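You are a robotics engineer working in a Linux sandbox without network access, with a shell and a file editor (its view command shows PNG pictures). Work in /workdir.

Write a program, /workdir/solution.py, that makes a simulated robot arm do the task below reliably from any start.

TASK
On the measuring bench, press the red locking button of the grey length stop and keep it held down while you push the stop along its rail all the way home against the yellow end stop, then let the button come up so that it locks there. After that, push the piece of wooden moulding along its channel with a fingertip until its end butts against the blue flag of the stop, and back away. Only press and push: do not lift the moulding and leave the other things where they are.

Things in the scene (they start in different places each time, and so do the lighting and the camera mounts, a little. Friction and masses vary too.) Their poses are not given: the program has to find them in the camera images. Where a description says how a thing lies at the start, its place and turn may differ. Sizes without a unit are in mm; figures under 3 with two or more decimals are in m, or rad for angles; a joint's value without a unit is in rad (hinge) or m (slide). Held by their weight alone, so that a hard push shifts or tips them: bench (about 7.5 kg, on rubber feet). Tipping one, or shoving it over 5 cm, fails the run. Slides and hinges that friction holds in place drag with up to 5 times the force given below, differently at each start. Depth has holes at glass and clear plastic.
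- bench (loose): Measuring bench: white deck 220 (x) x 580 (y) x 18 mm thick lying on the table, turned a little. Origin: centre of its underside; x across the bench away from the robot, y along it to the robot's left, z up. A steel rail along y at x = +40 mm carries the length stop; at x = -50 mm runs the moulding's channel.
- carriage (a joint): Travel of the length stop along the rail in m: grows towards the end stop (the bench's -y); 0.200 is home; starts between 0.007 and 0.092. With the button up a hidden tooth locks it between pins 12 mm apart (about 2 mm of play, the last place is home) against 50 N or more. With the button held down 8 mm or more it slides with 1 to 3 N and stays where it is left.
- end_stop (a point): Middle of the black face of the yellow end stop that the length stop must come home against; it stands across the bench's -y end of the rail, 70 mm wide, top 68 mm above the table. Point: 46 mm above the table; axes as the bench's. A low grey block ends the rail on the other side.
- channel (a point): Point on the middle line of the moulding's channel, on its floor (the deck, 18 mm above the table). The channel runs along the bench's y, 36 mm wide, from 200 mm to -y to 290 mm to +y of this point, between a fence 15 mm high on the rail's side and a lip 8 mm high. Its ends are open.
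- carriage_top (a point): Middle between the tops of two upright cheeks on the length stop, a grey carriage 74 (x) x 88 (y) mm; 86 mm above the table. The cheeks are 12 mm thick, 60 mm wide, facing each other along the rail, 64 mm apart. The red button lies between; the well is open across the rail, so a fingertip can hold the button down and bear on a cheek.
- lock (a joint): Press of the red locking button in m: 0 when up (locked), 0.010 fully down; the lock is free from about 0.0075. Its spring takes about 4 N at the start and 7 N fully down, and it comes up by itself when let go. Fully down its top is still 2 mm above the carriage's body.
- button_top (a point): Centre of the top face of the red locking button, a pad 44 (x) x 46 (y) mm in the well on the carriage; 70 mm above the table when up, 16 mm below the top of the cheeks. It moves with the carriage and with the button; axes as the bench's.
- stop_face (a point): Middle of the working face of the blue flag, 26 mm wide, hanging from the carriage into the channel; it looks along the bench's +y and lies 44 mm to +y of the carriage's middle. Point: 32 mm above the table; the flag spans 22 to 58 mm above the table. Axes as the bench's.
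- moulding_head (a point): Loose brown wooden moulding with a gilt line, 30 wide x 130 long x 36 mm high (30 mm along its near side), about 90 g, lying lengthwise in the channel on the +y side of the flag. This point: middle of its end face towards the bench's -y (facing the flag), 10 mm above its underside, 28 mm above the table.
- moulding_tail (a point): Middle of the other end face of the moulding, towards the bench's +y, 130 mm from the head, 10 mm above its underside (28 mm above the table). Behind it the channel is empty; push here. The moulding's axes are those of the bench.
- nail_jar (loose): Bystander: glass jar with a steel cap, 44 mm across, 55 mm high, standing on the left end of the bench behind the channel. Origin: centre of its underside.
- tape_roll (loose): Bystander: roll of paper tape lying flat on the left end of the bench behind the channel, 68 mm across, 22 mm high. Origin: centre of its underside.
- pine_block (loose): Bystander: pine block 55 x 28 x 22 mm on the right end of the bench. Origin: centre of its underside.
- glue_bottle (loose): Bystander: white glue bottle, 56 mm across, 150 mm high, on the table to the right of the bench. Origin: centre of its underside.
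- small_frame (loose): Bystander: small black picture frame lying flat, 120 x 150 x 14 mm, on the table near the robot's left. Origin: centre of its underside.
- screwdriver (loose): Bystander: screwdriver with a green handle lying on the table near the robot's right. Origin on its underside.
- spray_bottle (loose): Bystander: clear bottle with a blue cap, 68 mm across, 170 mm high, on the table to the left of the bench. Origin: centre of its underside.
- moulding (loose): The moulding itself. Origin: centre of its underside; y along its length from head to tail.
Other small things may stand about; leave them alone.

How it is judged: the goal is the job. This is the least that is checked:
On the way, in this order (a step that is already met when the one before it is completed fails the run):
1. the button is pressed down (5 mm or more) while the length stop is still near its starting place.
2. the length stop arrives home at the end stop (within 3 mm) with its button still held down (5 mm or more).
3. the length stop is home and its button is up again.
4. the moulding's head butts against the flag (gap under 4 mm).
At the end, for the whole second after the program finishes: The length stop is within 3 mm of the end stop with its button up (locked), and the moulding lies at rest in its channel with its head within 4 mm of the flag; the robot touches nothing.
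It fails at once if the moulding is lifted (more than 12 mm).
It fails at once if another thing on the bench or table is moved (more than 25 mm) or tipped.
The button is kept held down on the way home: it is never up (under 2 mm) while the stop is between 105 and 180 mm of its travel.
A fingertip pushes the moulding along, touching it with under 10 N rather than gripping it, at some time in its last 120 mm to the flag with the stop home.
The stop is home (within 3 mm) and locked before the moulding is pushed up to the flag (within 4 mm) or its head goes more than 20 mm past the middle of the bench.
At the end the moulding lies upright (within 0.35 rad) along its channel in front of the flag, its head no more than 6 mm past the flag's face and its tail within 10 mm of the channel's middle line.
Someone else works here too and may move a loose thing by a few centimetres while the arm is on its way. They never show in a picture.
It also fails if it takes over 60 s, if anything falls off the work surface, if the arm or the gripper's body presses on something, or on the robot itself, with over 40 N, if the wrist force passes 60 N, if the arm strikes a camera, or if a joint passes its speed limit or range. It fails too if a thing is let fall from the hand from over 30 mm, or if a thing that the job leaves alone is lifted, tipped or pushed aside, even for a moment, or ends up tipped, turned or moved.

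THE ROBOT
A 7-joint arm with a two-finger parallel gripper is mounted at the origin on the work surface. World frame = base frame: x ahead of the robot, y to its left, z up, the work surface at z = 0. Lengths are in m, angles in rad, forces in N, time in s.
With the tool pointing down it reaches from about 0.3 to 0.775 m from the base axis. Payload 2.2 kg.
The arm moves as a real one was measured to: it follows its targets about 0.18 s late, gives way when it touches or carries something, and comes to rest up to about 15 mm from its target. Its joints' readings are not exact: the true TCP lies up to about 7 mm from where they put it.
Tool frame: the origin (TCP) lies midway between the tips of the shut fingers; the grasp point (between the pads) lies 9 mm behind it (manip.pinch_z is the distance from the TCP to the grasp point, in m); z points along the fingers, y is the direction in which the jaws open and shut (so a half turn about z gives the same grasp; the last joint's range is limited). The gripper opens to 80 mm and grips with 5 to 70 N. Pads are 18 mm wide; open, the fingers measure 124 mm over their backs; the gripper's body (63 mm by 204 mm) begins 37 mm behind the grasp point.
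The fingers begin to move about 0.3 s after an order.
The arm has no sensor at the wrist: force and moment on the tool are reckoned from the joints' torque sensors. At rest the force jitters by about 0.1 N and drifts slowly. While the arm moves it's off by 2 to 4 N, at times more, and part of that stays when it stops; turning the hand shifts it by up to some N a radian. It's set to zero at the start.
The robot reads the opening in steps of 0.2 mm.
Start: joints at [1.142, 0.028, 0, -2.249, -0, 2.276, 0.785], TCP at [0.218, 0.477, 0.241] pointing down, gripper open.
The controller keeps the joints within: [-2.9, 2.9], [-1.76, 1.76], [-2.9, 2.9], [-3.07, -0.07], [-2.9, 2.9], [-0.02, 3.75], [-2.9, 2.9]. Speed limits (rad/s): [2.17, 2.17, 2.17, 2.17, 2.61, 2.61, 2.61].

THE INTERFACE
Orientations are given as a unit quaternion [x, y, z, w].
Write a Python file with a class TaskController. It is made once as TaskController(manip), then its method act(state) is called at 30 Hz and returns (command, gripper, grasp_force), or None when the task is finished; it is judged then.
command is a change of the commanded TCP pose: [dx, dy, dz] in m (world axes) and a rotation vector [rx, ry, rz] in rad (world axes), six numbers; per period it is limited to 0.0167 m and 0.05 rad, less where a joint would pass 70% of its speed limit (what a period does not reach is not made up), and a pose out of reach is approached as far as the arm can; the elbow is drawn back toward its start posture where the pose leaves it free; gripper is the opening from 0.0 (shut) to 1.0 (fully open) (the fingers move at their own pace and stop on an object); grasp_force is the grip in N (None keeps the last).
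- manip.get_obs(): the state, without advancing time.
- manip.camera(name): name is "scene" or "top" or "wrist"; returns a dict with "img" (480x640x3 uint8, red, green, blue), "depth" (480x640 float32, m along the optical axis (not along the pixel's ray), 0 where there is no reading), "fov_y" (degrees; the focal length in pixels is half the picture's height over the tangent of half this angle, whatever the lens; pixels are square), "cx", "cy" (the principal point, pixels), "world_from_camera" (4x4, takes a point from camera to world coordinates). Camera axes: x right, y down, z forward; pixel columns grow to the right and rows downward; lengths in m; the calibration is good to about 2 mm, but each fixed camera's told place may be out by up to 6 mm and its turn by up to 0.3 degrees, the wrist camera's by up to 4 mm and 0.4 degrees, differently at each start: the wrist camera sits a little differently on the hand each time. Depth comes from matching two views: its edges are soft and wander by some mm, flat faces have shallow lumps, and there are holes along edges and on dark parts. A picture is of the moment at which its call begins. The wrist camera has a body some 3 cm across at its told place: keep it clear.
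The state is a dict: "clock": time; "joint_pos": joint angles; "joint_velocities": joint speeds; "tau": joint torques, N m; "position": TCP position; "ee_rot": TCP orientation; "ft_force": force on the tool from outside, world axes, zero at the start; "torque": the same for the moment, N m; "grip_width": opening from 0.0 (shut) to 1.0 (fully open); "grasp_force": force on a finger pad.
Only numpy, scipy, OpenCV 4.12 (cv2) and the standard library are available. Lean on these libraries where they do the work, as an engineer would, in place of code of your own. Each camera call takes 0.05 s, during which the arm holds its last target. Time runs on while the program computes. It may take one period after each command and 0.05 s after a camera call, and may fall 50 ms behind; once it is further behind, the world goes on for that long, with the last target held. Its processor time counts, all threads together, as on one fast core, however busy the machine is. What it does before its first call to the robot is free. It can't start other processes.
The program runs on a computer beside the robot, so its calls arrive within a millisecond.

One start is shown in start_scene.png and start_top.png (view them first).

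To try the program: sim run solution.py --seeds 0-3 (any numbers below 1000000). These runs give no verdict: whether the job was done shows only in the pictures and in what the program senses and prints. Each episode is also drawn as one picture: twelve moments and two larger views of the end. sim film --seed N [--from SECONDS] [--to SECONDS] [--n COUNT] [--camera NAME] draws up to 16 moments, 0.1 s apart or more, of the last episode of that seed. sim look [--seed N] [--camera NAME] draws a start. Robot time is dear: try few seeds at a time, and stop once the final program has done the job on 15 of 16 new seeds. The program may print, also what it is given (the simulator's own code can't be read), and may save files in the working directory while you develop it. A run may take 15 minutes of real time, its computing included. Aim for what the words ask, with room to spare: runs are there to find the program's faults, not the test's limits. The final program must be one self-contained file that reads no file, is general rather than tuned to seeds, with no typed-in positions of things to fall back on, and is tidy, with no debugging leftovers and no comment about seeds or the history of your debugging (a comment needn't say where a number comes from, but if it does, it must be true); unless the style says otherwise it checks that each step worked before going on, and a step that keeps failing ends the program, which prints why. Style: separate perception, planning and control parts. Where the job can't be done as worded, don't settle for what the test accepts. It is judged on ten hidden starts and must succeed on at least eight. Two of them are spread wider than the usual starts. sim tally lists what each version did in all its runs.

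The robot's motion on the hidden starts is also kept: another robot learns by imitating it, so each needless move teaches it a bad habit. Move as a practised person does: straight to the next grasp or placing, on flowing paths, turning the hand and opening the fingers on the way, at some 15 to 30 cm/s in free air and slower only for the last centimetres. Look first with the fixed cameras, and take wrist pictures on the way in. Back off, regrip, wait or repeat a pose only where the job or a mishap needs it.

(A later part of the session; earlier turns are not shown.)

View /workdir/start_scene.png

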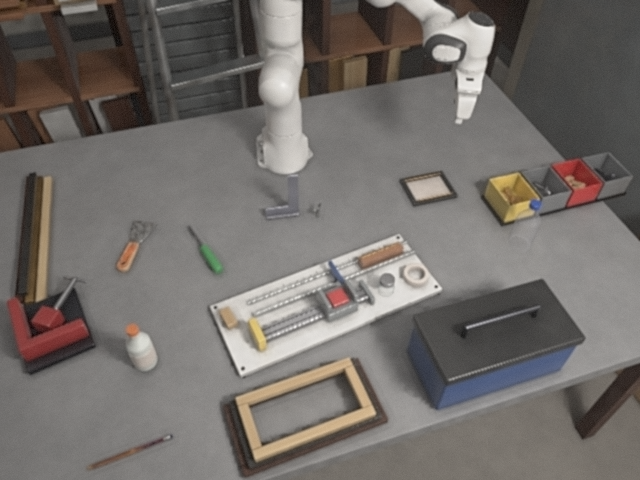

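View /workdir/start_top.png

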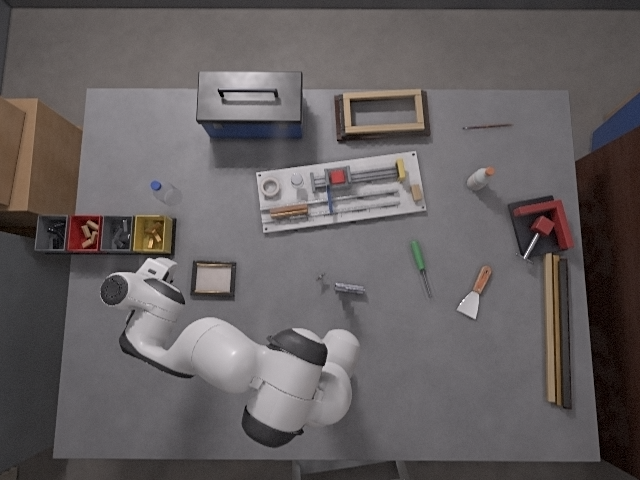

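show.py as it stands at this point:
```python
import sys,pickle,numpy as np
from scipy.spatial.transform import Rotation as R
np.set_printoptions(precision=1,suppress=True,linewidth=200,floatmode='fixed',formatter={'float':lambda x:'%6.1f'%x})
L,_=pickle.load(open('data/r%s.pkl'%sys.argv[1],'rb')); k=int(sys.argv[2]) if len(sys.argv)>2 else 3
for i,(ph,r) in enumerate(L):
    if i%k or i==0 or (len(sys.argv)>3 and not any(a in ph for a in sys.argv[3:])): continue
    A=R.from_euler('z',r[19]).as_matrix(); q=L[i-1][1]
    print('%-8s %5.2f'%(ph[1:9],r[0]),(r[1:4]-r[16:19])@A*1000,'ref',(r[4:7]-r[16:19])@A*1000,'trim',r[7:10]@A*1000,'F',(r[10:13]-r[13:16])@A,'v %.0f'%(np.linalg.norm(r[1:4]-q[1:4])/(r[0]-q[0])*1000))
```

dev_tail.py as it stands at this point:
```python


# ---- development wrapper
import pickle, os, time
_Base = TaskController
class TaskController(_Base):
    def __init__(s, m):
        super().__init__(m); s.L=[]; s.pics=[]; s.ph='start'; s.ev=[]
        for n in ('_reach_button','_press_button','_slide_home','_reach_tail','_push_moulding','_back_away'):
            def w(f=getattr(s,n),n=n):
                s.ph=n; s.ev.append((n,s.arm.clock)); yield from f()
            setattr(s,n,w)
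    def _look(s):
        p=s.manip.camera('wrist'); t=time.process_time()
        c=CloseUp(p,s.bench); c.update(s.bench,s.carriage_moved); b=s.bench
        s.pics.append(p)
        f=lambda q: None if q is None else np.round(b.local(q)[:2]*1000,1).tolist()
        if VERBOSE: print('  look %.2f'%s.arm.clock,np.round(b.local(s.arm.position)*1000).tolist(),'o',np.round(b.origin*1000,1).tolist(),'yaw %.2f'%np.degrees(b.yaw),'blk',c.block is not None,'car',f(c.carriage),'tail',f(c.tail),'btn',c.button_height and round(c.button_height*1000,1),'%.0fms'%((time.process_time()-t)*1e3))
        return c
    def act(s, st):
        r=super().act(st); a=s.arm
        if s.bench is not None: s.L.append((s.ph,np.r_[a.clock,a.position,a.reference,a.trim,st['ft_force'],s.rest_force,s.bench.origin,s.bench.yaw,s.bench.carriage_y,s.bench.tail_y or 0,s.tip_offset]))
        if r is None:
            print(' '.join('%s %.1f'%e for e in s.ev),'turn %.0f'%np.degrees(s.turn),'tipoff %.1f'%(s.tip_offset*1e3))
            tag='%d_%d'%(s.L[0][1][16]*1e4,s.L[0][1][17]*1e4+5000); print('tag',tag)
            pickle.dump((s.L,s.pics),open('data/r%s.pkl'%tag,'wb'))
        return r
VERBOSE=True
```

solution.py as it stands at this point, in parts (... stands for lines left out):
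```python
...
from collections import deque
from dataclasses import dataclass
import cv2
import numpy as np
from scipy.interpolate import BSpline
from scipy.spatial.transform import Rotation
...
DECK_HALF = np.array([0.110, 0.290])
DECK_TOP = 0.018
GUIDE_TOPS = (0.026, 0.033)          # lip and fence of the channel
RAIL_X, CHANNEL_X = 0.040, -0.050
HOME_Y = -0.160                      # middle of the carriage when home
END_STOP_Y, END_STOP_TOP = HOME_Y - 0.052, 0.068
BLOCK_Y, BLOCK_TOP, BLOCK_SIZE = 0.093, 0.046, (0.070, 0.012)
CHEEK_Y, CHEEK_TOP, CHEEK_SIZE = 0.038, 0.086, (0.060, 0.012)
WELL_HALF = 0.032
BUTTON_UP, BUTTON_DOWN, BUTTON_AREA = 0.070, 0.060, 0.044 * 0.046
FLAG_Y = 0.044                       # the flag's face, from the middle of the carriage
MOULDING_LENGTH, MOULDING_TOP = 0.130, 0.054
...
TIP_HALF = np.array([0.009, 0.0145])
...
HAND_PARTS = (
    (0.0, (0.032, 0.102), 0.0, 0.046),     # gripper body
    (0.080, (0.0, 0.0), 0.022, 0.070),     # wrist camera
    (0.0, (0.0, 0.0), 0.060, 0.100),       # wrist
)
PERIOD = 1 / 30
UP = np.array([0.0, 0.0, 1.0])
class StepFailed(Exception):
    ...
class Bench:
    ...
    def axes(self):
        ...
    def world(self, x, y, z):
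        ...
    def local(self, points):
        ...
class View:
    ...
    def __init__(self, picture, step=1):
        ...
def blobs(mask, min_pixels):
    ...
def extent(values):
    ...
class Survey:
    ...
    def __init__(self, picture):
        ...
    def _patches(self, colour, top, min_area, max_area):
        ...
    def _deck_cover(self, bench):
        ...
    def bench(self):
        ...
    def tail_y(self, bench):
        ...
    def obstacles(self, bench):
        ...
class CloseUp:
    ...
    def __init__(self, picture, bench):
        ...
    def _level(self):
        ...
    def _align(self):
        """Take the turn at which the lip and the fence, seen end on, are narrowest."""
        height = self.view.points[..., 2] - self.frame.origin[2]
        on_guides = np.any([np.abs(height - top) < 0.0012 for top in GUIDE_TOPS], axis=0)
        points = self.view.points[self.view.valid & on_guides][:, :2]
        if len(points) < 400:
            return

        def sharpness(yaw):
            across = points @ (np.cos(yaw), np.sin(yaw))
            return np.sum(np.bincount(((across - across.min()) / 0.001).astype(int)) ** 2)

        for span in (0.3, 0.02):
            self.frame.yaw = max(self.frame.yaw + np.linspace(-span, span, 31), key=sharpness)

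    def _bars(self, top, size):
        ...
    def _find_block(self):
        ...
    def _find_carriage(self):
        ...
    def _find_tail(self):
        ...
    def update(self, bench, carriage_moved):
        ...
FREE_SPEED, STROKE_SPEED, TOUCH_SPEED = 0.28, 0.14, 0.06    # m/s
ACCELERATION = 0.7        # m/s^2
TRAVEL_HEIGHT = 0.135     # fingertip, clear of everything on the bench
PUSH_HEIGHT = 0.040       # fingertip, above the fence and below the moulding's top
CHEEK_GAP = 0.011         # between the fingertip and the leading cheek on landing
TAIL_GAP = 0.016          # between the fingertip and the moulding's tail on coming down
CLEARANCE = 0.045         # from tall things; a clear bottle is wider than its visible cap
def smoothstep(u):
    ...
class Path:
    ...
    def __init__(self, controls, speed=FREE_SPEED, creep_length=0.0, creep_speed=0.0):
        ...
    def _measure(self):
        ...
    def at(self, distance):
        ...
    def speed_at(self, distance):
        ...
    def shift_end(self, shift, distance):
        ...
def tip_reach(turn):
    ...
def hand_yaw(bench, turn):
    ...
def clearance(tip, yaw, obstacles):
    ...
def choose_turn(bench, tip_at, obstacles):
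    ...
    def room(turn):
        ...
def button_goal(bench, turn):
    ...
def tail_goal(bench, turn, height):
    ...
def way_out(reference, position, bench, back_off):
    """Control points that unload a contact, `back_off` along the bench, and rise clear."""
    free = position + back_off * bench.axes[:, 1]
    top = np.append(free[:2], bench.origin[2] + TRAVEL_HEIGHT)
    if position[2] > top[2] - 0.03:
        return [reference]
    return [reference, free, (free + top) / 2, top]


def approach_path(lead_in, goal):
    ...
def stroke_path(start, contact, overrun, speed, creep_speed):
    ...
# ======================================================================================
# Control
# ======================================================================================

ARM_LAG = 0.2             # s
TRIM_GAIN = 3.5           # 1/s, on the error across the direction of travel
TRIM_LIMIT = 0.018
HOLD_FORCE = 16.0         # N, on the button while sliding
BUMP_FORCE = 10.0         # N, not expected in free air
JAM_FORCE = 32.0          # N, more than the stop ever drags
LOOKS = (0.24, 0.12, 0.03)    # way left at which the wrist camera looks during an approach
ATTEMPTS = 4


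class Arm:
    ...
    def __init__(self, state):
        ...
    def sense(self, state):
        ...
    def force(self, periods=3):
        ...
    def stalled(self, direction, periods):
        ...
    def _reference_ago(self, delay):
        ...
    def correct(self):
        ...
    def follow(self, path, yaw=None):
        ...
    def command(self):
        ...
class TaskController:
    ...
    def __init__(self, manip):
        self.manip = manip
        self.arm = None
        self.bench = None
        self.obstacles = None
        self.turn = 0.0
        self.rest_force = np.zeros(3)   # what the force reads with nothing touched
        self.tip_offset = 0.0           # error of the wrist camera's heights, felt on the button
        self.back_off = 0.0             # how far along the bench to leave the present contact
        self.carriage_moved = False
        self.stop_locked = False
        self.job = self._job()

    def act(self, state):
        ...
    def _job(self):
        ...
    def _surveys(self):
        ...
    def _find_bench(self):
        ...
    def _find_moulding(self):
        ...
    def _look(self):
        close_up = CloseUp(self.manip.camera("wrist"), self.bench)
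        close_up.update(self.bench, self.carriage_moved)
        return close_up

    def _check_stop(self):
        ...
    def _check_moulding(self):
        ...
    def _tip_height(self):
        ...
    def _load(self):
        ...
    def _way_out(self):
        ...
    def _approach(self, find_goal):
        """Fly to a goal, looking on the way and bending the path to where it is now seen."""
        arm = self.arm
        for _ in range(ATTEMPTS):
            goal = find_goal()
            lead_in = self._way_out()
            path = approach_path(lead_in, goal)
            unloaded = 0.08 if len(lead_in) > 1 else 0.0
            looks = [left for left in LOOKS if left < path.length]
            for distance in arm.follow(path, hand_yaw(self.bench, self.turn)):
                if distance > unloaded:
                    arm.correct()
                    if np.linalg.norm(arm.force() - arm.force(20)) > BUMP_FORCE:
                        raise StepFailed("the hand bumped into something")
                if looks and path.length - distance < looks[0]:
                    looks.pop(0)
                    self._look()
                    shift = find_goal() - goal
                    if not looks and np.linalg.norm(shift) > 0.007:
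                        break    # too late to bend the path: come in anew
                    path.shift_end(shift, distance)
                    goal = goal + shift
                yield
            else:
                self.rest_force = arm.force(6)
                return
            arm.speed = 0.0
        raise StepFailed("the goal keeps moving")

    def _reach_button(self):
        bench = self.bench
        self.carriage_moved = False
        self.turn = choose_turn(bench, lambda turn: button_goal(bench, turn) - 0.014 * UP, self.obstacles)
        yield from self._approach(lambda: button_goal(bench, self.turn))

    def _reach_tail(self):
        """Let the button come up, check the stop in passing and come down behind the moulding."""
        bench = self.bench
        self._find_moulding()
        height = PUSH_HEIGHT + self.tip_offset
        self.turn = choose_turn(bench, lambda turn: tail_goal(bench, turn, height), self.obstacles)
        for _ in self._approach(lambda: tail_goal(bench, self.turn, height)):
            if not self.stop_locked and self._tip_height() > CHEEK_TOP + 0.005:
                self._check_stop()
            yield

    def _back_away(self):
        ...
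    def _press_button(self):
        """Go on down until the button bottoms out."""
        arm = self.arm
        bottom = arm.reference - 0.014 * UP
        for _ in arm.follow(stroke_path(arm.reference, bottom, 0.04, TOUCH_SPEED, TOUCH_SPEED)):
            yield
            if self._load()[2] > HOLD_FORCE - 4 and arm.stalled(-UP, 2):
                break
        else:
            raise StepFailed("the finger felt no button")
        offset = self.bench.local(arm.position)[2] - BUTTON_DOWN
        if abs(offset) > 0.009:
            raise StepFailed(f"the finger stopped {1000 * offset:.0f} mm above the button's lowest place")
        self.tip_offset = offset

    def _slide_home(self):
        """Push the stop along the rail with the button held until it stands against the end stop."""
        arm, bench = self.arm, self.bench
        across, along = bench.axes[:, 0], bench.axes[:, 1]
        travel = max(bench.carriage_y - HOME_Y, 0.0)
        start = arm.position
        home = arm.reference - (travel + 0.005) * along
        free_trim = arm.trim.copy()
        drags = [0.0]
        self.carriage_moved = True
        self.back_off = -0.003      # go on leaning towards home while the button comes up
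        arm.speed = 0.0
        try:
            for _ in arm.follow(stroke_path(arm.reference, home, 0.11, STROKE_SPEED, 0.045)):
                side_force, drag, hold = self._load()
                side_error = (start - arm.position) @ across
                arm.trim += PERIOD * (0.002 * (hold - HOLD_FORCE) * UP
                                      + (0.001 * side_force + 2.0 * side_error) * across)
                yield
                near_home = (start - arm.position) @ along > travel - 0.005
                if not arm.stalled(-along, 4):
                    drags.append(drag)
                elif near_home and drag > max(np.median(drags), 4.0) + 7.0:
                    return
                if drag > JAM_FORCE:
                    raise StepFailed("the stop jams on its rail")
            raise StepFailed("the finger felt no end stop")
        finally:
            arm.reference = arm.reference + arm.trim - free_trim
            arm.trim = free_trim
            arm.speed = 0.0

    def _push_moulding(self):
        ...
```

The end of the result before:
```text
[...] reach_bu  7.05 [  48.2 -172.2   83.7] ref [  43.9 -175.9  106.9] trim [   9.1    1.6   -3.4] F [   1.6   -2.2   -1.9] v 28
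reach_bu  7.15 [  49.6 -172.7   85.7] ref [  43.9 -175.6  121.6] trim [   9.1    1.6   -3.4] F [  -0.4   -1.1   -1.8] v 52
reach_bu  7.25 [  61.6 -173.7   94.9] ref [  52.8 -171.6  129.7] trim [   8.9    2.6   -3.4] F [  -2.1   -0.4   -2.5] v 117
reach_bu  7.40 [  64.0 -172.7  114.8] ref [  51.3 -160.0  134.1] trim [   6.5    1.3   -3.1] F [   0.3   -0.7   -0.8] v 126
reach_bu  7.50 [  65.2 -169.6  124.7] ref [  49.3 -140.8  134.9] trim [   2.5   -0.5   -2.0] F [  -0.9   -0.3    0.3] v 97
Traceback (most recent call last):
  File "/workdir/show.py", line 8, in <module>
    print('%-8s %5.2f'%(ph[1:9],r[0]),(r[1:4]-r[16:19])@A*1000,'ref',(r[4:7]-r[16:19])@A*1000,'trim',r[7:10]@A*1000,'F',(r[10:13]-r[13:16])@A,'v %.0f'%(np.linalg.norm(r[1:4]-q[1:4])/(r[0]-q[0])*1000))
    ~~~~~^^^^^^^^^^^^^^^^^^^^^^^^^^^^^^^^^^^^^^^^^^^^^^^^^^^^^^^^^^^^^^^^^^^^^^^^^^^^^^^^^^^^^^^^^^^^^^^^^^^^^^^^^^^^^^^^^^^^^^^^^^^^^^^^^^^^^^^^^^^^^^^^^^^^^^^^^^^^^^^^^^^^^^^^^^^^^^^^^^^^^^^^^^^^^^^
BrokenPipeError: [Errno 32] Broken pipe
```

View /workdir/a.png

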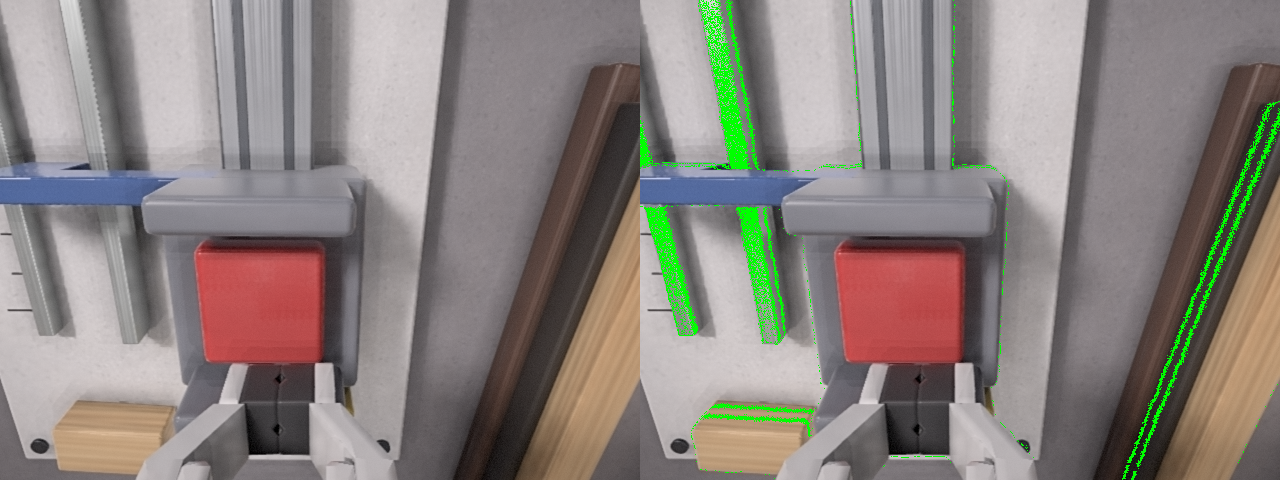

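```bash
cd /workdir; python3 - <<'E'
s=open('solution.py').read()
def rep(a,b):
    global s
    assert s.count(a)==1,(a,s.count(a)); s=s.replace(a,b)
rep('''        height = self.view.points[..., 2] - self.frame.origin[2]
        on_guides = np.any([np.abs(height - top) < 0.0012 for top in GUIDE_TOPS], axis=0)
        points = self.view.points[self.view.valid & on_guides][:, :2]
''','''        x, _, height = np.moveaxis(self.frame.local(self.view.points), -1, 0)
        on_guides = np.any([np.abs(height - top) < 0.0012 for top in GUIDE_TOPS], axis=0)
        points = self.view.points[self.view.valid & on_guides & (np.abs(x - CHANNEL_X) < 0.07)][:, :2]
''')
rep('''    free = position + back_off * bench.axes[:, 1]
    top = np.append(free[:2], bench.origin[2] + TRAVEL_HEIGHT)
    if position[2] > top[2] - 0.03:
''','''    free = position + back_off * bench.axes[:, 1]
    free[2] = max(position[2], reference[2]) + 0.003
    top = np.append(free[:2], bench.origin[2] + TRAVEL_HEIGHT)
    if free[2] > top[2] - 0.01:
''')
rep('''                    if np.linalg.norm(arm.force() - arm.force(20)) > BUMP_FORCE:
''','''                    self.rest_force += 0.06 * (arm.force() - self.rest_force)
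                    if np.linalg.norm(self._load()) > BUMP_FORCE:
''')
rep('''        self.carriage_moved = False
        self.turn = choose''','''        self.turn = choose''')
rep('''        close_up.update(self.bench, self.carriage_moved)
''','''        close_up.update(self.bench, self.carriage_moved)
        if close_up.carriage is not None:
            self.carriage_moved = False
''')
rep("        self.carriage_moved = False\n        self.stop_locked","        self.carriage_moved = False     # since it was last seen\n        self.stop_locked")
rep("HOLD_FORCE = 16.0","HOLD_FORCE = 18.0")
rep("HOLD_FORCE - 4 and","HOLD_FORCE - 6 and")
rep("home = arm.reference - (travel + 0.005) * along","home = arm.reference - max(travel, 0.001) * along")
rep("STROKE_SPEED, 0.045)):","STROKE_SPEED, TOUCH_SPEED)):")
rep("travel = max(bench.carriage_y - HOME_Y, 0.0)","travel = max(bench.carriage_y - HOME_Y, 0.001)")
rep("max(travel, 0.001) * along","travel * along")
rep('''            arm.trim = free_trim
            arm.speed = 0.0
''','''            arm.trim = free_trim
''')
open('solution.py','w').write(s)
d=open('dev_tail.py').read()
d=d.replace("        s.pics.append(p)\n","        s.pics.append(p)\n        if c.carriage is not None: s.carriage_moved=False\n")
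open('dev_tail.py','w').write(d)
E
cat solution.py dev_tail.py > dev.py; sim run dev.py --seeds 0-2
```

```text
seed 0: ran (14.07 s)
  peaks (forces smoothed over 0.04 s; joint_speed as a share of its limit): {'wrist_N': 26.29, 'joint_speed': 0.32}
  printed:
      look 1.52 [-128.0, 148.0, 181.0] o [474.9, 48.4, 5.1] yaw -10.98 blk True car None tail [-49.1, 252.0] btn None 28ms
      look 1.97 [-57.0, 72.0, 156.0] o [474.8, 47.4, 4.5] yaw -10.82 blk True car [39.8, -7.6] tail [-49.0, 254.5] btn 65.2 32ms
      look 2.52 [33.0, -10.0, 128.0] o [475.1, 45.6, 4.3] yaw -10.82 blk True car [39.9, -7.3] tail None btn 65.0 32ms
      look 6.22 [47.0, -172.0, 92.0] o [475.0, 45.5, 3.8] yaw -10.75 blk False car [39.3, -161.0] tail None btn 69.9 28ms
      look 7.37 [-13.0, 40.0, 125.0] o [474.7, 47.6, 3.7] yaw -10.98 blk True car None tail [-48.4, 253.7] btn None 16ms
      look 7.85 [-27.0, 152.0, 111.0] o [474.7, 47.6, 4.0] yaw -10.98 blk False car None tail [-48.8, 253.5] btn None 31ms
      look 8.37 [-46.0, 268.0, 90.0] o [474.2, 47.5, 4.3] yaw -11.05 blk False car None tail [-50.5, 255.2] btn None 16ms
      look 12.72 [-47.0, 53.0, 118.0] o [474.9, 48.6, 3.7] yaw -10.90 blk True car None tail [-53.1, 13.8] btn None 16ms
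    Done: the stop is locked at home and the moulding lies against its flag.
    _reach_button 0.0 _press_button 3.0 _slide_home 3.6 _reach_tail 5.5 _push_moulding 8.8 _back_away 11.8 turn 30 tipoff -1.7
    tag 4750_5481
seed 1: ran (14.03 s)
  peaks (forces smoothed over 0.04 s; joint_speed as a share of its limit): {'wrist_N': 24.55, 'joint_speed': 0.41}
  printed:
      look 1.68 [-99.0, 226.0, 177.0] o [582.9, 6.1, 3.0] yaw 10.50 blk True car [39.9, 27.3] tail [-49.8, 241.9] btn 64.6 32ms
      look 2.20 [-21.0, 127.0, 153.0] o [583.2, 4.6, 2.8] yaw 10.50 blk True car [39.5, 27.2] tail [-49.6, 241.0] btn 64.6 20ms
      look 2.72 [34.0, 27.0, 128.0] o [582.9, 3.6, 2.9] yaw 10.50 blk True car [40.0, 27.5] tail [-49.4, 242.3] btn 64.6 24ms
      look 6.55 [49.0, -175.0, 92.0] o [583.1, 3.8, 2.8] yaw 10.35 blk False car [38.8, -161.9] tail None btn 70.1 20ms
      look 7.70 [-6.0, 41.0, 122.0] o [583.0, 3.6, 2.6] yaw 10.57 blk True car None tail [-49.5, 243.0] btn None 16ms
      look 8.15 [-30.0, 149.0, 111.0] o [583.0, 4.8, 2.8] yaw 10.42 blk True car None tail [-49.5, 241.4] btn None 28ms
      look 8.67 [-54.0, 261.0, 98.0] o [583.9, 5.1, 3.2] yaw 10.57 blk False car None tail [-47.0, 242.7] btn None 16ms
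      look 12.68 [-36.0, 41.0, 108.0] o [582.6, 4.5, 2.5] yaw 10.57 blk True car None tail [-49.2, 13.2] btn None 16ms
    Done: the stop is locked at home and the moulding lies against its flag.
    _reach_button 0.0 _press_button 3.2 _slide_home 3.8 _reach_tail 5.8 _push_moulding 9.1 _back_away 11.8 turn 0 tipoff 0.3
    tag 5796_5134
seed 2: ran (14.13 s)
  peaks (forces smoothed over 0.04 s; joint_speed as a share of its limit): {'wrist_N': 23.11, 'joint_speed': 0.32}
  printed:
      look 2.08 [-141.0, 147.0, 169.0] o [596.6, -65.5, 2.8] yaw -9.43 blk False car None tail [-58.0, 243.2] btn None 36ms
      look 2.57 [-44.0, 70.0, 152.0] o [588.3, -69.3, 2.9] yaw -9.51 blk True car [39.9, -15.5] tail [-49.6, 250.1] btn 70.0 20ms
      look 3.08 [31.0, -14.0, 128.0] o [588.5, -70.7, 2.9] yaw -9.51 blk True car [40.0, -15.0] tail None btn 69.9 28ms
      look 6.65 [50.0, -171.0, 95.0] o [588.5, -70.7, 2.6] yaw -9.51 blk False car [40.5, -161.1] tail None btn 69.9 24ms
      look 7.77 [-7.0, 42.0, 122.0] o [588.8, -69.8, 2.6] yaw -9.43 blk True car None tail [-49.1, 249.6] btn None 24ms
      look 8.22 [-33.0, 147.0, 116.0] o [588.7, -68.7, 2.9] yaw -9.43 blk True car None tail [-49.2, 247.7] btn None 17ms
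      look 8.77 [-51.0, 264.0, 91.0] o [588.3, -68.7, 3.5] yaw -9.51 blk False car None tail [-50.9, 249.7] btn None 16ms
      look 12.78 [-45.0, 47.0, 120.0] o [588.3, -69.1, 2.7] yaw -9.51 blk True car None tail [-50.5, 13.0] btn None 20ms
    Done: the stop is locked at home and the moulding lies against its flag.
    _reach_button 0.0 _press_button 3.5 _slide_home 4.2 _reach_tail 5.9 _push_moulding 9.2 _back_away 11.9 turn 0 tipoff 0.4
    tag 5939_4335
seed 0 drawn, picture: /workdir/pics/film_12_0.png
seed 1 drawn, picture: /workdir/pics/film_12_1.png
seed 2 drawn, picture: /workdir/pics/film_12_2.png
3 run
```

```bash
cd /workdir; python3 show.py 4750_5481 3 slide tail push back;  python3 show.py 5796_5134 3 push back
```

View /workdir/pics/film_12_0.png

```text
slide_ho  3.60 [  40.7  -17.3   58.3] ref [  40.0  -20.1   36.0] trim [   6.8    3.2   -3.2] F [ -10.6   -1.5   18.7] v 10
slide_ho  3.70 [  40.8  -16.1   58.2] ref [  40.0  -27.1   36.0] trim [   5.6    3.2   -2.9] F [ -11.4   -1.5   20.6] v 13
slide_ho  3.80 [  40.8  -15.8   58.2] ref [  40.0  -40.3   36.0] trim [   4.5    3.2   -2.4] F [ -12.1    0.7   20.3] v 3
slide_ho  3.90 [  41.0  -17.1   58.2] ref [  40.0  -54.3   36.0] trim [   3.2    3.2   -1.8] F [ -14.3    2.6   22.9] v 25
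slide_ho  4.00 [  40.9  -23.5   58.2] ref [  40.0  -68.3   36.0] trim [   1.7    3.2   -1.0] F [ -14.5    5.5   22.9] v 84
slide_ho  4.10 [  40.8  -35.3   58.2] ref [  40.0  -82.3   36.0] trim [   0.3    3.2   -0.3] F [ -12.3    3.9   21.0] v 133
slide_ho  4.20 [  40.7  -50.2   58.2] ref [  40.0  -96.3   36.0] trim [  -0.9    3.2    0.3] F [ -12.0    4.8   21.1] v 155
slide_ho  4.30 [  40.5  -65.9   58.2] ref [  40.0 -110.3   36.0] trim [  -1.9    3.2    0.7] F [  -9.8    4.0   17.4] v 158
slide_ho  4.40 [  40.3  -81.4   58.2] ref [  40.0 -124.3   36.0] trim [  -3.0    3.2    0.8] F [ -10.7    3.2   18.4] v 153
slide_ho  4.50 [  40.2  -96.4   58.2] ref [  40.0 -138.3   36.0] trim [  -3.9    3.2    1.1] F [  -9.3    2.4   20.2] v 148
slide_ho  4.60 [  40.0 -111.0   58.2] ref [  40.0 -152.3   36.0] trim [  -4.6    3.2    1.5] F [  -9.5    3.6   19.5] v 145
slide_ho  4.70 [  39.9 -125.4   58.1] ref [  40.0 -166.2   36.0] trim [  -5.4    3.2    1.7] F [  -8.6    4.4   20.2] v 144
slide_ho  4.80 [  39.7 -139.8   58.1] ref [  40.0 -174.6   36.0] trim [  -6.1    3.2    1.7] F [  -9.1    4.1   17.8] v 144
slide_ho  4.90 [  39.6 -153.5   58.2] ref [  40.0 -180.6   36.0] trim [  -6.7    3.2    1.6] F [  -7.2    3.2   16.0] v 132
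slide_ho  5.00 [  39.4 -164.5   58.3] ref [  40.0 -186.6   36.0] trim [  -7.1    3.2    0.9] F [  -5.9    1.8   12.4] v 98
slide_ho  5.10 [  39.3 -172.1   58.3] ref [  40.0 -192.6   36.0] trim [  -7.3    3.2   -0.1] F [  -4.5    1.9   12.4] v 68
slide_ho  5.20 [  39.5 -173.3   58.1] ref [  40.0 -198.6   36.0] trim [  -7.5    3.2   -0.9] F [  -6.8    5.9   18.0] v 4
slide_ho  5.30 [  39.5 -173.5   58.1] ref [  40.0 -204.6   36.0] trim [  -7.9    3.2   -0.7] F [  -6.7    8.9   19.5] v 2
slide_ho  5.40 [  39.4 -173.7   58.1] ref [  40.0 -210.6   36.0] trim [  -8.3    3.2   -0.4] F [  -6.4   11.8   19.1] v 2
reach_ta  5.55 [  39.4 -173.9   58.1] ref [  26.5 -207.6   42.1] trim [   7.1    3.2   -3.2] F [  -5.1   15.3   18.5] v 2
reach_ta  5.65 [  39.5 -173.8   58.1] ref [  31.5 -195.8   50.7] trim [   7.1    3.2   -3.2] F [  -6.1   12.5   16.5] v 2
reach_ta  5.75 [  39.6 -173.6   58.4] ref [  37.2 -182.2   64.7] trim [   7.1    3.2   -3.2] F [  -5.2    7.9   11.8] v 3
reach_ta  5.85 [  39.7 -173.5   58.9] ref [  39.4 -176.9   77.8] trim [   7.1    3.2   -3.2] F [  -4.7    4.0    5.3] v 11
reach_ta  5.95 [  39.9 -173.3   62.5] ref [  39.4 -176.8   91.5] trim [   7.1    3.2   -3.2] F [  -4.7   -1.7    3.2] v 51
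reach_ta  6.05 [  41.4 -173.0   70.5] ref [  39.4 -176.8  109.5] trim [   6.6    2.0   -2.8] F [  -2.0   -0.1   -1.9] v 97
reach_ta  6.15 [  45.3 -172.4   82.0] ref [  39.3 -175.9  121.0] trim [   5.0    0.5   -2.8] F [   0.8    0.9   -0.4] v 132
reach_ta  6.30 [  48.3 -171.3  103.7] ref [  37.9 -169.5  127.9] trim [   2.2   -1.3   -2.8] F [  -1.2    0.9    0.1] v 144
reach_ta  6.40 [  48.8 -170.6  115.2] ref [  35.3 -155.6  131.6] trim [  -1.0   -3.8   -2.0] F [  -0.1   -1.1    0.6] v 100
reach_ta  6.50 [  48.3 -169.2  122.5] ref [  31.2 -134.2  132.0] trim [  -4.4   -5.5   -0.8] F [  -0.9   -2.2    0.7] v 67
reach_ta  6.60 [  45.5 -161.5  126.2] ref [  26.0 -107.3  130.0] trim [  -7.6   -6.5    0.5] F [   0.5   -3.2    1.0] v 117
reach_ta  6.70 [  39.7 -143.7  126.9] ref [  20.8  -79.8  127.8] trim [ -10.1   -7.0    2.2] F [   0.9   -0.4   -0.5] v 224
reach_ta  6.80 [  31.5 -117.1  126.2] ref [  15.5  -52.4  125.6] trim [ -11.7   -7.2    4.0] F [  -2.3    0.1   -1.0] v 298
reach_ta  6.90 [  22.6  -86.9  125.5] ref [  10.3  -25.0  123.5] trim [ -12.2   -7.2    5.2] F [  -0.7   -1.4    4.0] v 318
reach_ta  7.00 [  14.2  -57.0  125.4] ref [   5.1    2.4  121.3] trim [ -11.8   -7.1    5.7] F [  -1.7   -0.6   -1.2] v 306
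reach_ta  7.10 [   6.9  -28.5  125.2] ref [  -0.2   29.8  119.1] trim [ -10.6   -6.9    5.4] F [  -2.3    0.5    0.9] v 289
reach_ta  7.20 [   0.1   -1.4  125.2] ref [  -5.4   57.3  117.0] trim [  -8.8   -6.6    4.4] F [  -0.5    1.8   -0.2] v 276
reach_ta  7.30 [  -7.5   24.6  125.5] ref [ -10.7   84.7  114.8] trim [  -6.3   -6.3    2.5] F [  -0.2   -3.6   -0.5] v 269
reach_ta  7.45 [ -19.1   60.2  124.1] ref [ -15.7  110.1  112.7] trim [  -2.5   -5.8   -0.0] F [  -0.5   -1.6   -1.6] v 261
reach_ta  7.55 [ -24.4   81.2  121.8] ref [ -21.0  137.5  110.5] trim [   2.3   -5.0   -2.6] F [  -2.5    0.4    0.0] v 199
reach_ta  7.65 [ -26.3  101.1  119.1] ref [ -26.4  164.9  108.2] trim [   6.8   -4.3   -4.7] F [  -0.8   -2.4    0.6] v 211
reach_ta  7.75 [ -26.5  124.8  115.8] ref [ -31.8  192.2  105.9] trim [  10.1   -3.8   -6.5] F [  -0.3   -2.0    0.4] v 254
reach_ta  7.85 [ -26.9  151.9  111.5] ref [ -37.2  219.6  103.4] trim [  11.6   -3.6   -7.6] F [   0.3   -0.8    0.8] v 282
reach_ta  8.00 [ -30.2  191.7  104.4] ref [ -42.6  246.9  100.9] trim [  11.3   -3.6   -7.4] F [  -2.2    0.4    0.9] v 240
reach_ta  8.10 [ -33.3  213.1  100.4] ref [ -46.9  268.7   95.4] trim [  10.6   -3.7   -6.4] F [  -0.4   -0.1   -0.5] v 219
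reach_ta  8.20 [ -37.3  235.6   97.7] ref [ -49.3  281.0   86.6] trim [   9.5   -3.8   -4.9] F [  -1.1   -0.8    1.5] v 234
reach_ta  8.30 [ -42.5  257.0   94.2] ref [ -50.0  284.5   76.3] trim [   8.6   -3.5   -3.2] F [  -1.1    0.7    0.8] v 213
reach_ta  8.45 [ -49.5  276.4   83.7] ref [ -49.9  284.8   61.4] trim [   8.3   -2.3   -1.9] F [  -0.7    1.9    0.9] v 132
reach_ta  8.55 [ -50.8  278.9   74.9] ref [ -50.0  286.0   51.7] trim [   8.5   -0.4   -1.7] F [  -1.8    1.9    0.6] v 89
reach_ta  8.65 [ -49.4  278.7   65.5] ref [ -50.0  286.2   45.7] trim [   8.6    1.7   -1.7] F [  -1.0   -0.2    1.3] v 98
reach_ta  8.75 [ -47.8  279.1   56.3] ref [ -50.0  286.2   39.7] trim [   8.0    3.8   -1.4] F [   0.4    1.2   -1.0] v 90
push_mou  8.85 [ -47.0  280.7   48.5] ref [ -50.0  280.7   38.3] trim [   7.0    5.9   -1.4] F [  -0.3    0.3    0.5] v 75
push_mou  8.95 [ -47.2  282.6   42.5] ref [ -50.0  272.3   38.3] trim [   6.0    7.3   -1.4] F [  -1.5   -1.5    0.2] v 55
push_mou  9.05 [ -47.3  282.0   39.1] ref [ -50.0  261.7   38.3] trim [   5.1    7.8   -1.6] F [  -2.0   -1.7   -1.2] v 27
push_mou  9.15 [ -45.0  279.5   38.2] ref [ -50.0  247.7   38.3] trim [   3.6    7.8   -1.7] F [  -0.6    1.3    0.4] v 44
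push_mou  9.25 [ -42.2  273.7   36.2] ref [ -50.0  233.7   38.3] trim [   1.2    7.8   -1.3] F [   0.0    0.8    1.0] v 81
push_mou  9.35 [ -41.3  264.4   32.9] ref [ -50.0  219.7   38.3] trim [  -1.8    7.8    0.3] F [   2.7    2.4   -1.3] v 107
push_mou  9.45 [ -41.6  254.6   32.1] ref [ -50.0  205.7   38.3] trim [  -4.8    7.8    2.5] F [  -0.1    1.6   -0.5] v 100
push_mou  9.55 [ -43.7  240.8   32.1] ref [ -50.0  191.7   38.3] trim [  -7.2    7.8    4.6] F [  -1.1    1.1   -0.8] v 149
push_mou  9.65 [ -45.9  225.3   32.9] ref [ -50.0  177.7   38.3] trim [  -8.9    7.8    6.6] F [  -0.3   -1.4   -0.3] v 157
push_mou  9.75 [ -47.6  209.9   34.8] ref [ -50.0  163.7   38.3] trim [  -9.9    7.8    8.1] F [   0.3   -0.4   -1.2] v 155
push_mou  9.85 [ -49.2  195.0   37.0] ref [ -50.0  149.7   38.3] trim [ -10.4    7.8    8.8] F [   1.1    1.3    0.3] v 150
push_mou  9.95 [ -50.4  180.4   39.0] ref [ -50.0  135.7   38.3] trim [ -10.4    7.8    8.8] F [   0.5   -0.3   -0.7] v 148
push_mou 10.05 [ -51.3  165.9   40.3] ref [ -50.0  121.7   38.3] trim [ -10.0    7.8    8.2] F [  -0.6    3.2   -0.1] v 145
push_mou 10.15 [ -51.7  151.5   40.6] ref [ -50.0  107.7   38.3] trim [  -9.4    7.8    7.4] F [   1.8    1.6    0.5] v 145
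push_mou 10.25 [ -51.6  137.1   40.3] ref [ -50.0   93.7   38.3] trim [  -8.9    7.8    6.6] F [   0.4    0.8   -0.2] v 144
push_mou 10.35 [ -51.4  122.8   39.7] ref [ -50.0   79.7   38.3] trim [  -8.4    7.8    6.1] F [  -0.8   -0.0    0.2] v 143
push_mou 10.45 [ -51.0  108.6   38.9] ref [ -50.0   65.7   38.3] trim [  -8.0    7.8    5.8] F [  -0.4    2.8   -1.1] v 143
push_mou 10.55 [ -50.6   94.4   38.2] ref [ -50.0   51.7   38.3] trim [  -7.7    7.8    5.7] F [  -0.7    1.2    0.6] v 142
push_mou 10.65 [ -50.2   80.2   37.7] ref [ -50.0   38.4   38.3] trim [  -7.6    7.8    5.8] F [   1.0    0.4    0.1] v 142
push_mou 10.75 [ -49.9   66.0   37.5] ref [ -50.0   32.2   38.3] trim [  -7.6    7.8    6.1] F [  -1.1    0.7   -0.5] v 141
push_mou 10.85 [ -49.8   53.3   37.7] ref [ -50.0   29.7   38.3] trim [  -7.6    7.8    6.3] F [  -0.4    1.4    0.3] v 118
push_mou 10.95 [ -50.2   44.9   37.9] ref [ -50.0   27.2   38.3] trim [  -7.6    7.8    6.5] F [   0.9    0.7   -2.8] v 66
push_mou 11.05 [ -51.0   41.1   38.4] ref [ -50.0   24.7   38.3] trim [  -7.4    7.8    6.5] F [   0.8    0.3   -1.9] v 27
push_mou 11.15 [ -51.7   39.6   38.7] ref [ -50.0   22.2   38.3] trim [  -6.8    7.8    6.4] F [  -0.6   -0.1   -2.3] v 14
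push_mou 11.25 [ -52.0   38.4   39.0] ref [ -50.0   19.7   38.3] trim [  -6.2    7.8    6.2] F [  -1.2   -0.1   -2.4] v 15
push_mou 11.35 [ -51.8   36.4   39.0] ref [ -50.0   17.2   38.3] trim [  -5.5    7.8    5.9] F [  -2.4    1.0   -2.5] v 22
push_mou 11.45 [ -51.3   33.9   38.9] ref [ -50.0   14.7   38.3] trim [  -5.0    7.8    5.7] F [  -0.5    0.8   -1.7] v 27
push_mou 11.55 [ -50.5   31.3   38.8] ref [ -50.0   12.2   38.3] trim [  -4.7    7.8    5.5] F [  -0.3    2.0   -0.9] v 28
push_mou 11.65 [ -49.8   28.7   38.7] ref [ -50.0    9.7   38.3] trim [  -4.7    7.8    5.3] F [  -0.4    1.3    0.4] v 27
push_mou 11.75 [ -49.0   28.2   39.0] ref [ -50.0    7.2   38.3] trim [  -5.0    7.8    5.1] F [   0.9    3.3   -0.9] v 6
back_awa 11.85 [ -48.9   28.0   38.9] ref [ -49.9   11.8   38.8] trim [  -5.0    7.8    5.1] F [   1.1    4.5   -1.2] v 2
back_awa 11.95 [ -48.8   28.1   39.0] ref [ -49.6   23.3   40.9] trim [  -5.0    7.8    5.1] F [   1.9    4.6   -1.4] v 2
back_awa 12.05 [ -48.9   28.6   39.2] ref [ -49.1   39.0   47.6] trim [  -5.0    7.8    5.1] F [   1.2    0.3   -2.3] v 11
back_awa 12.15 [ -49.4   32.0   40.4] ref [ -48.9   46.8   57.5] trim [  -5.0    7.8    5.1] F [   2.3   -1.1   -1.9] v 55
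back_awa 12.25 [ -50.7   39.9   44.6] ref [ -48.9   48.1   70.3] trim [  -5.0    7.8    5.1] F [  -1.9    0.5   -0.8] v 106
back_awa 12.35 [ -51.6   48.4   52.7] ref [ -48.9   48.1   89.7] trim [  -5.0    7.8    5.1] F [  -1.5    0.7    0.0] v 121
back_awa 12.45 [ -51.2   53.1   64.9] ref [ -48.9   48.1  112.1] trim [  -5.0    7.8    5.1] F [  -0.3    0.6   -2.7] v 142
back_awa 12.55 [ -49.4   54.2   82.4] ref [ -48.9   48.1  127.5] trim [  -5.0    7.8    5.1] F [   0.2    0.6   -0.9] v 194
back_awa 12.65 [ -47.5   54.3  103.5] ref [ -48.9   48.1  135.0] trim [  -5.0    7.8    5.1] F [   1.2    0.4   -1.2] v 215
push_mou  9.15 [ -54.8  261.5   47.4] ref [ -50.0  262.1   40.3] trim [   8.2    0.4   -2.9] F [   0.0   -1.4    2.2] v 70
push_mou  9.25 [ -52.0  262.1   42.6] ref [ -50.0  253.8   40.3] trim [   9.2    2.5   -2.9] F [  -0.2    1.8    0.4] v 49
push_mou  9.35 [ -49.5  260.6   40.3] ref [ -50.0  243.1   40.3] trim [   9.3    3.1   -2.9] F [  -0.6    3.0    1.0] v 38
push_mou  9.45 [ -47.6  256.0   39.8] ref [ -50.0  229.1   40.3] trim [   8.7    3.1   -2.8] F [   0.1    0.5    0.5] v 58
push_mou  9.55 [ -45.3  248.5   39.7] ref [ -50.0  215.1   40.3] trim [   7.3    3.1   -2.6] F [   0.3    3.2    0.6] v 89
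push_mou  9.65 [ -42.4  237.5   39.6] ref [ -50.0  201.1   40.3] trim [   5.0    3.1   -2.3] F [   0.6    1.7    1.6] v 125
push_mou  9.75 [ -39.8  223.7   39.0] ref [ -50.0  187.1   40.3] trim [   1.7    3.1   -1.9] F [  -1.5    2.9    2.2] v 147
push_mou  9.85 [ -39.0  208.7   37.2] ref [ -50.0  173.1   40.3] trim [  -2.1    3.1   -1.1] F [  -0.7    1.1    0.1] v 154
push_mou  9.95 [ -40.1  193.6   34.8] ref [ -50.0  159.1   40.3] trim [  -5.7    3.1    0.6] F [   0.6    0.2   -1.1] v 152
push_mou 10.05 [ -42.6  179.1   33.5] ref [ -50.0  145.1   40.3] trim [  -8.6    3.1    2.9] F [   2.1    1.3    1.0] v 147
push_mou 10.15 [ -45.8  164.9   33.9] ref [ -50.0  131.1   40.3] trim [ -10.5    3.1    5.2] F [   1.7    1.4    0.9] v 146
push_mou 10.25 [ -48.5  150.7   36.0] ref [ -50.0  117.1   40.3] trim [ -11.3    3.1    7.0] F [  -0.8    1.9   -1.0] v 147
push_mou 10.35 [ -50.6  136.4   38.9] ref [ -50.0  103.1   40.3] trim [ -11.3    3.1    7.9] F [  -0.3    0.4    0.6] v 147
push_mou 10.45 [ -51.9  122.1   41.6] ref [ -50.0   89.1   40.3] trim [ -10.8    3.1    7.7] F [   1.1    2.5    1.7] v 147
push_mou 10.55 [ -52.5  107.7   43.5] ref [ -50.0   75.1   40.3] trim [  -9.9    3.1    6.8] F [  -0.7    1.7   -0.9] v 145
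push_mou 10.65 [ -52.8   93.4   44.0] ref [ -50.0   61.1   40.3] trim [  -9.0    3.1    5.6] F [   0.1    2.2    0.3] v 142
push_mou 10.75 [ -53.2   79.3   44.0] ref [ -50.0   47.1   40.3] trim [  -7.9    3.1    4.3] F [  -0.1    0.6   -0.2] v 141
push_mou 10.85 [ -54.0   65.4   44.0] ref [ -50.0   33.6   40.3] trim [  -6.6    3.1    3.0] F [   0.9    2.8    0.2] v 140
push_mou 10.95 [ -55.2   51.6   44.0] ref [ -50.0   26.4   40.3] trim [  -4.9    3.1    1.7] F [  -0.8    1.9   -0.4] v 137
push_mou 11.05 [ -56.5   39.0   44.0] ref [ -50.0   23.9   40.3] trim [  -2.8    3.1    0.5] F [   1.0    1.4    0.1] v 118
push_mou 11.15 [ -57.5   30.6   44.0] ref [ -50.0   21.4   40.3] trim [  -0.3    3.1   -0.8] F [   0.4   -0.9   -0.7] v 66
push_mou 11.25 [ -57.6   27.1   44.1] ref [ -50.0   18.9   40.3] trim [   2.4    3.1   -2.1] F [  -1.4   -0.4   -0.6] v 24
push_mou 11.35 [ -56.3   26.0   44.0] ref [ -50.0   16.4   40.3] trim [   4.8    3.1   -3.4] F [  -0.1    0.5   -0.4] v 19
push_mou 11.45 [ -54.0   25.1   43.4] ref [ -50.0   13.9   40.3] trim [   6.5    3.1   -4.6] F [  -0.1    0.0    1.0] v 27
push_mou 11.55 [ -51.6   23.6   42.3] ref [ -50.0   11.4   40.3] trim [   7.3    3.1   -5.4] F [   0.4    1.4    0.8] v 32
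push_mou 11.65 [ -49.7   21.4   40.9] ref [ -50.0    8.9   40.3] trim [   7.4    3.1   -5.7] F [  -3.2    7.0    4.9] v 30
push_mou 11.75 [ -49.3   21.5   40.4] ref [ -50.0    6.4   40.3] trim [   7.2    3.1   -5.8] F [  -2.3    4.7    1.4] v 4
back_awa 11.85 [ -49.3   21.5   40.3] ref [ -49.9   11.0   40.8] trim [   7.2    3.1   -5.8] F [  -2.9    4.4    1.7] v 1
back_awa 11.95 [ -49.3   21.5   40.3] ref [ -49.7   22.4   43.3] trim [   7.2    3.1   -5.8] F [  -2.8    3.5    1.4] v 1
back_awa 12.05 [ -49.2   22.0   40.3] ref [ -49.4   35.6   50.8] trim [   7.2    3.1   -5.8] F [  -1.1   -1.0   -0.6] v 7
back_awa 12.15 [ -48.0   24.9   40.8] ref [ -49.3   41.1   61.3] trim [   7.2    3.1   -5.8] F [  -0.1   -1.5   -0.2] v 49
back_awa 12.25 [ -45.3   32.0   42.4] ref [ -49.3   41.5   75.7] trim [   7.2    3.1   -5.8] F [  -0.5   -0.3   -0.1] v 87
back_awa 12.35 [ -42.9   38.8   48.0] ref [ -49.3   41.5   96.9] trim [   7.2    3.1   -5.8] F [  -0.8   -0.2   -1.6] v 96
back_awa 12.45 [ -40.9   41.8   59.7] ref [ -49.3   41.5  117.5] trim [   7.2    3.1   -5.8] F [  -0.4    2.1   -1.4] v 145
back_awa 12.55 [ -38.9   41.7   78.5] ref [ -49.3   41.5  130.6] trim [   7.2    3.1   -5.8] F [   0.8   -0.5   -0.8] v 208
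back_awa 12.65 [ -37.4   41.1  100.3] ref [ -49.3   41.5  135.0] trim [   7.2    3.1   -5.8] F [  -0.8    1.9    0.7] v 217
```

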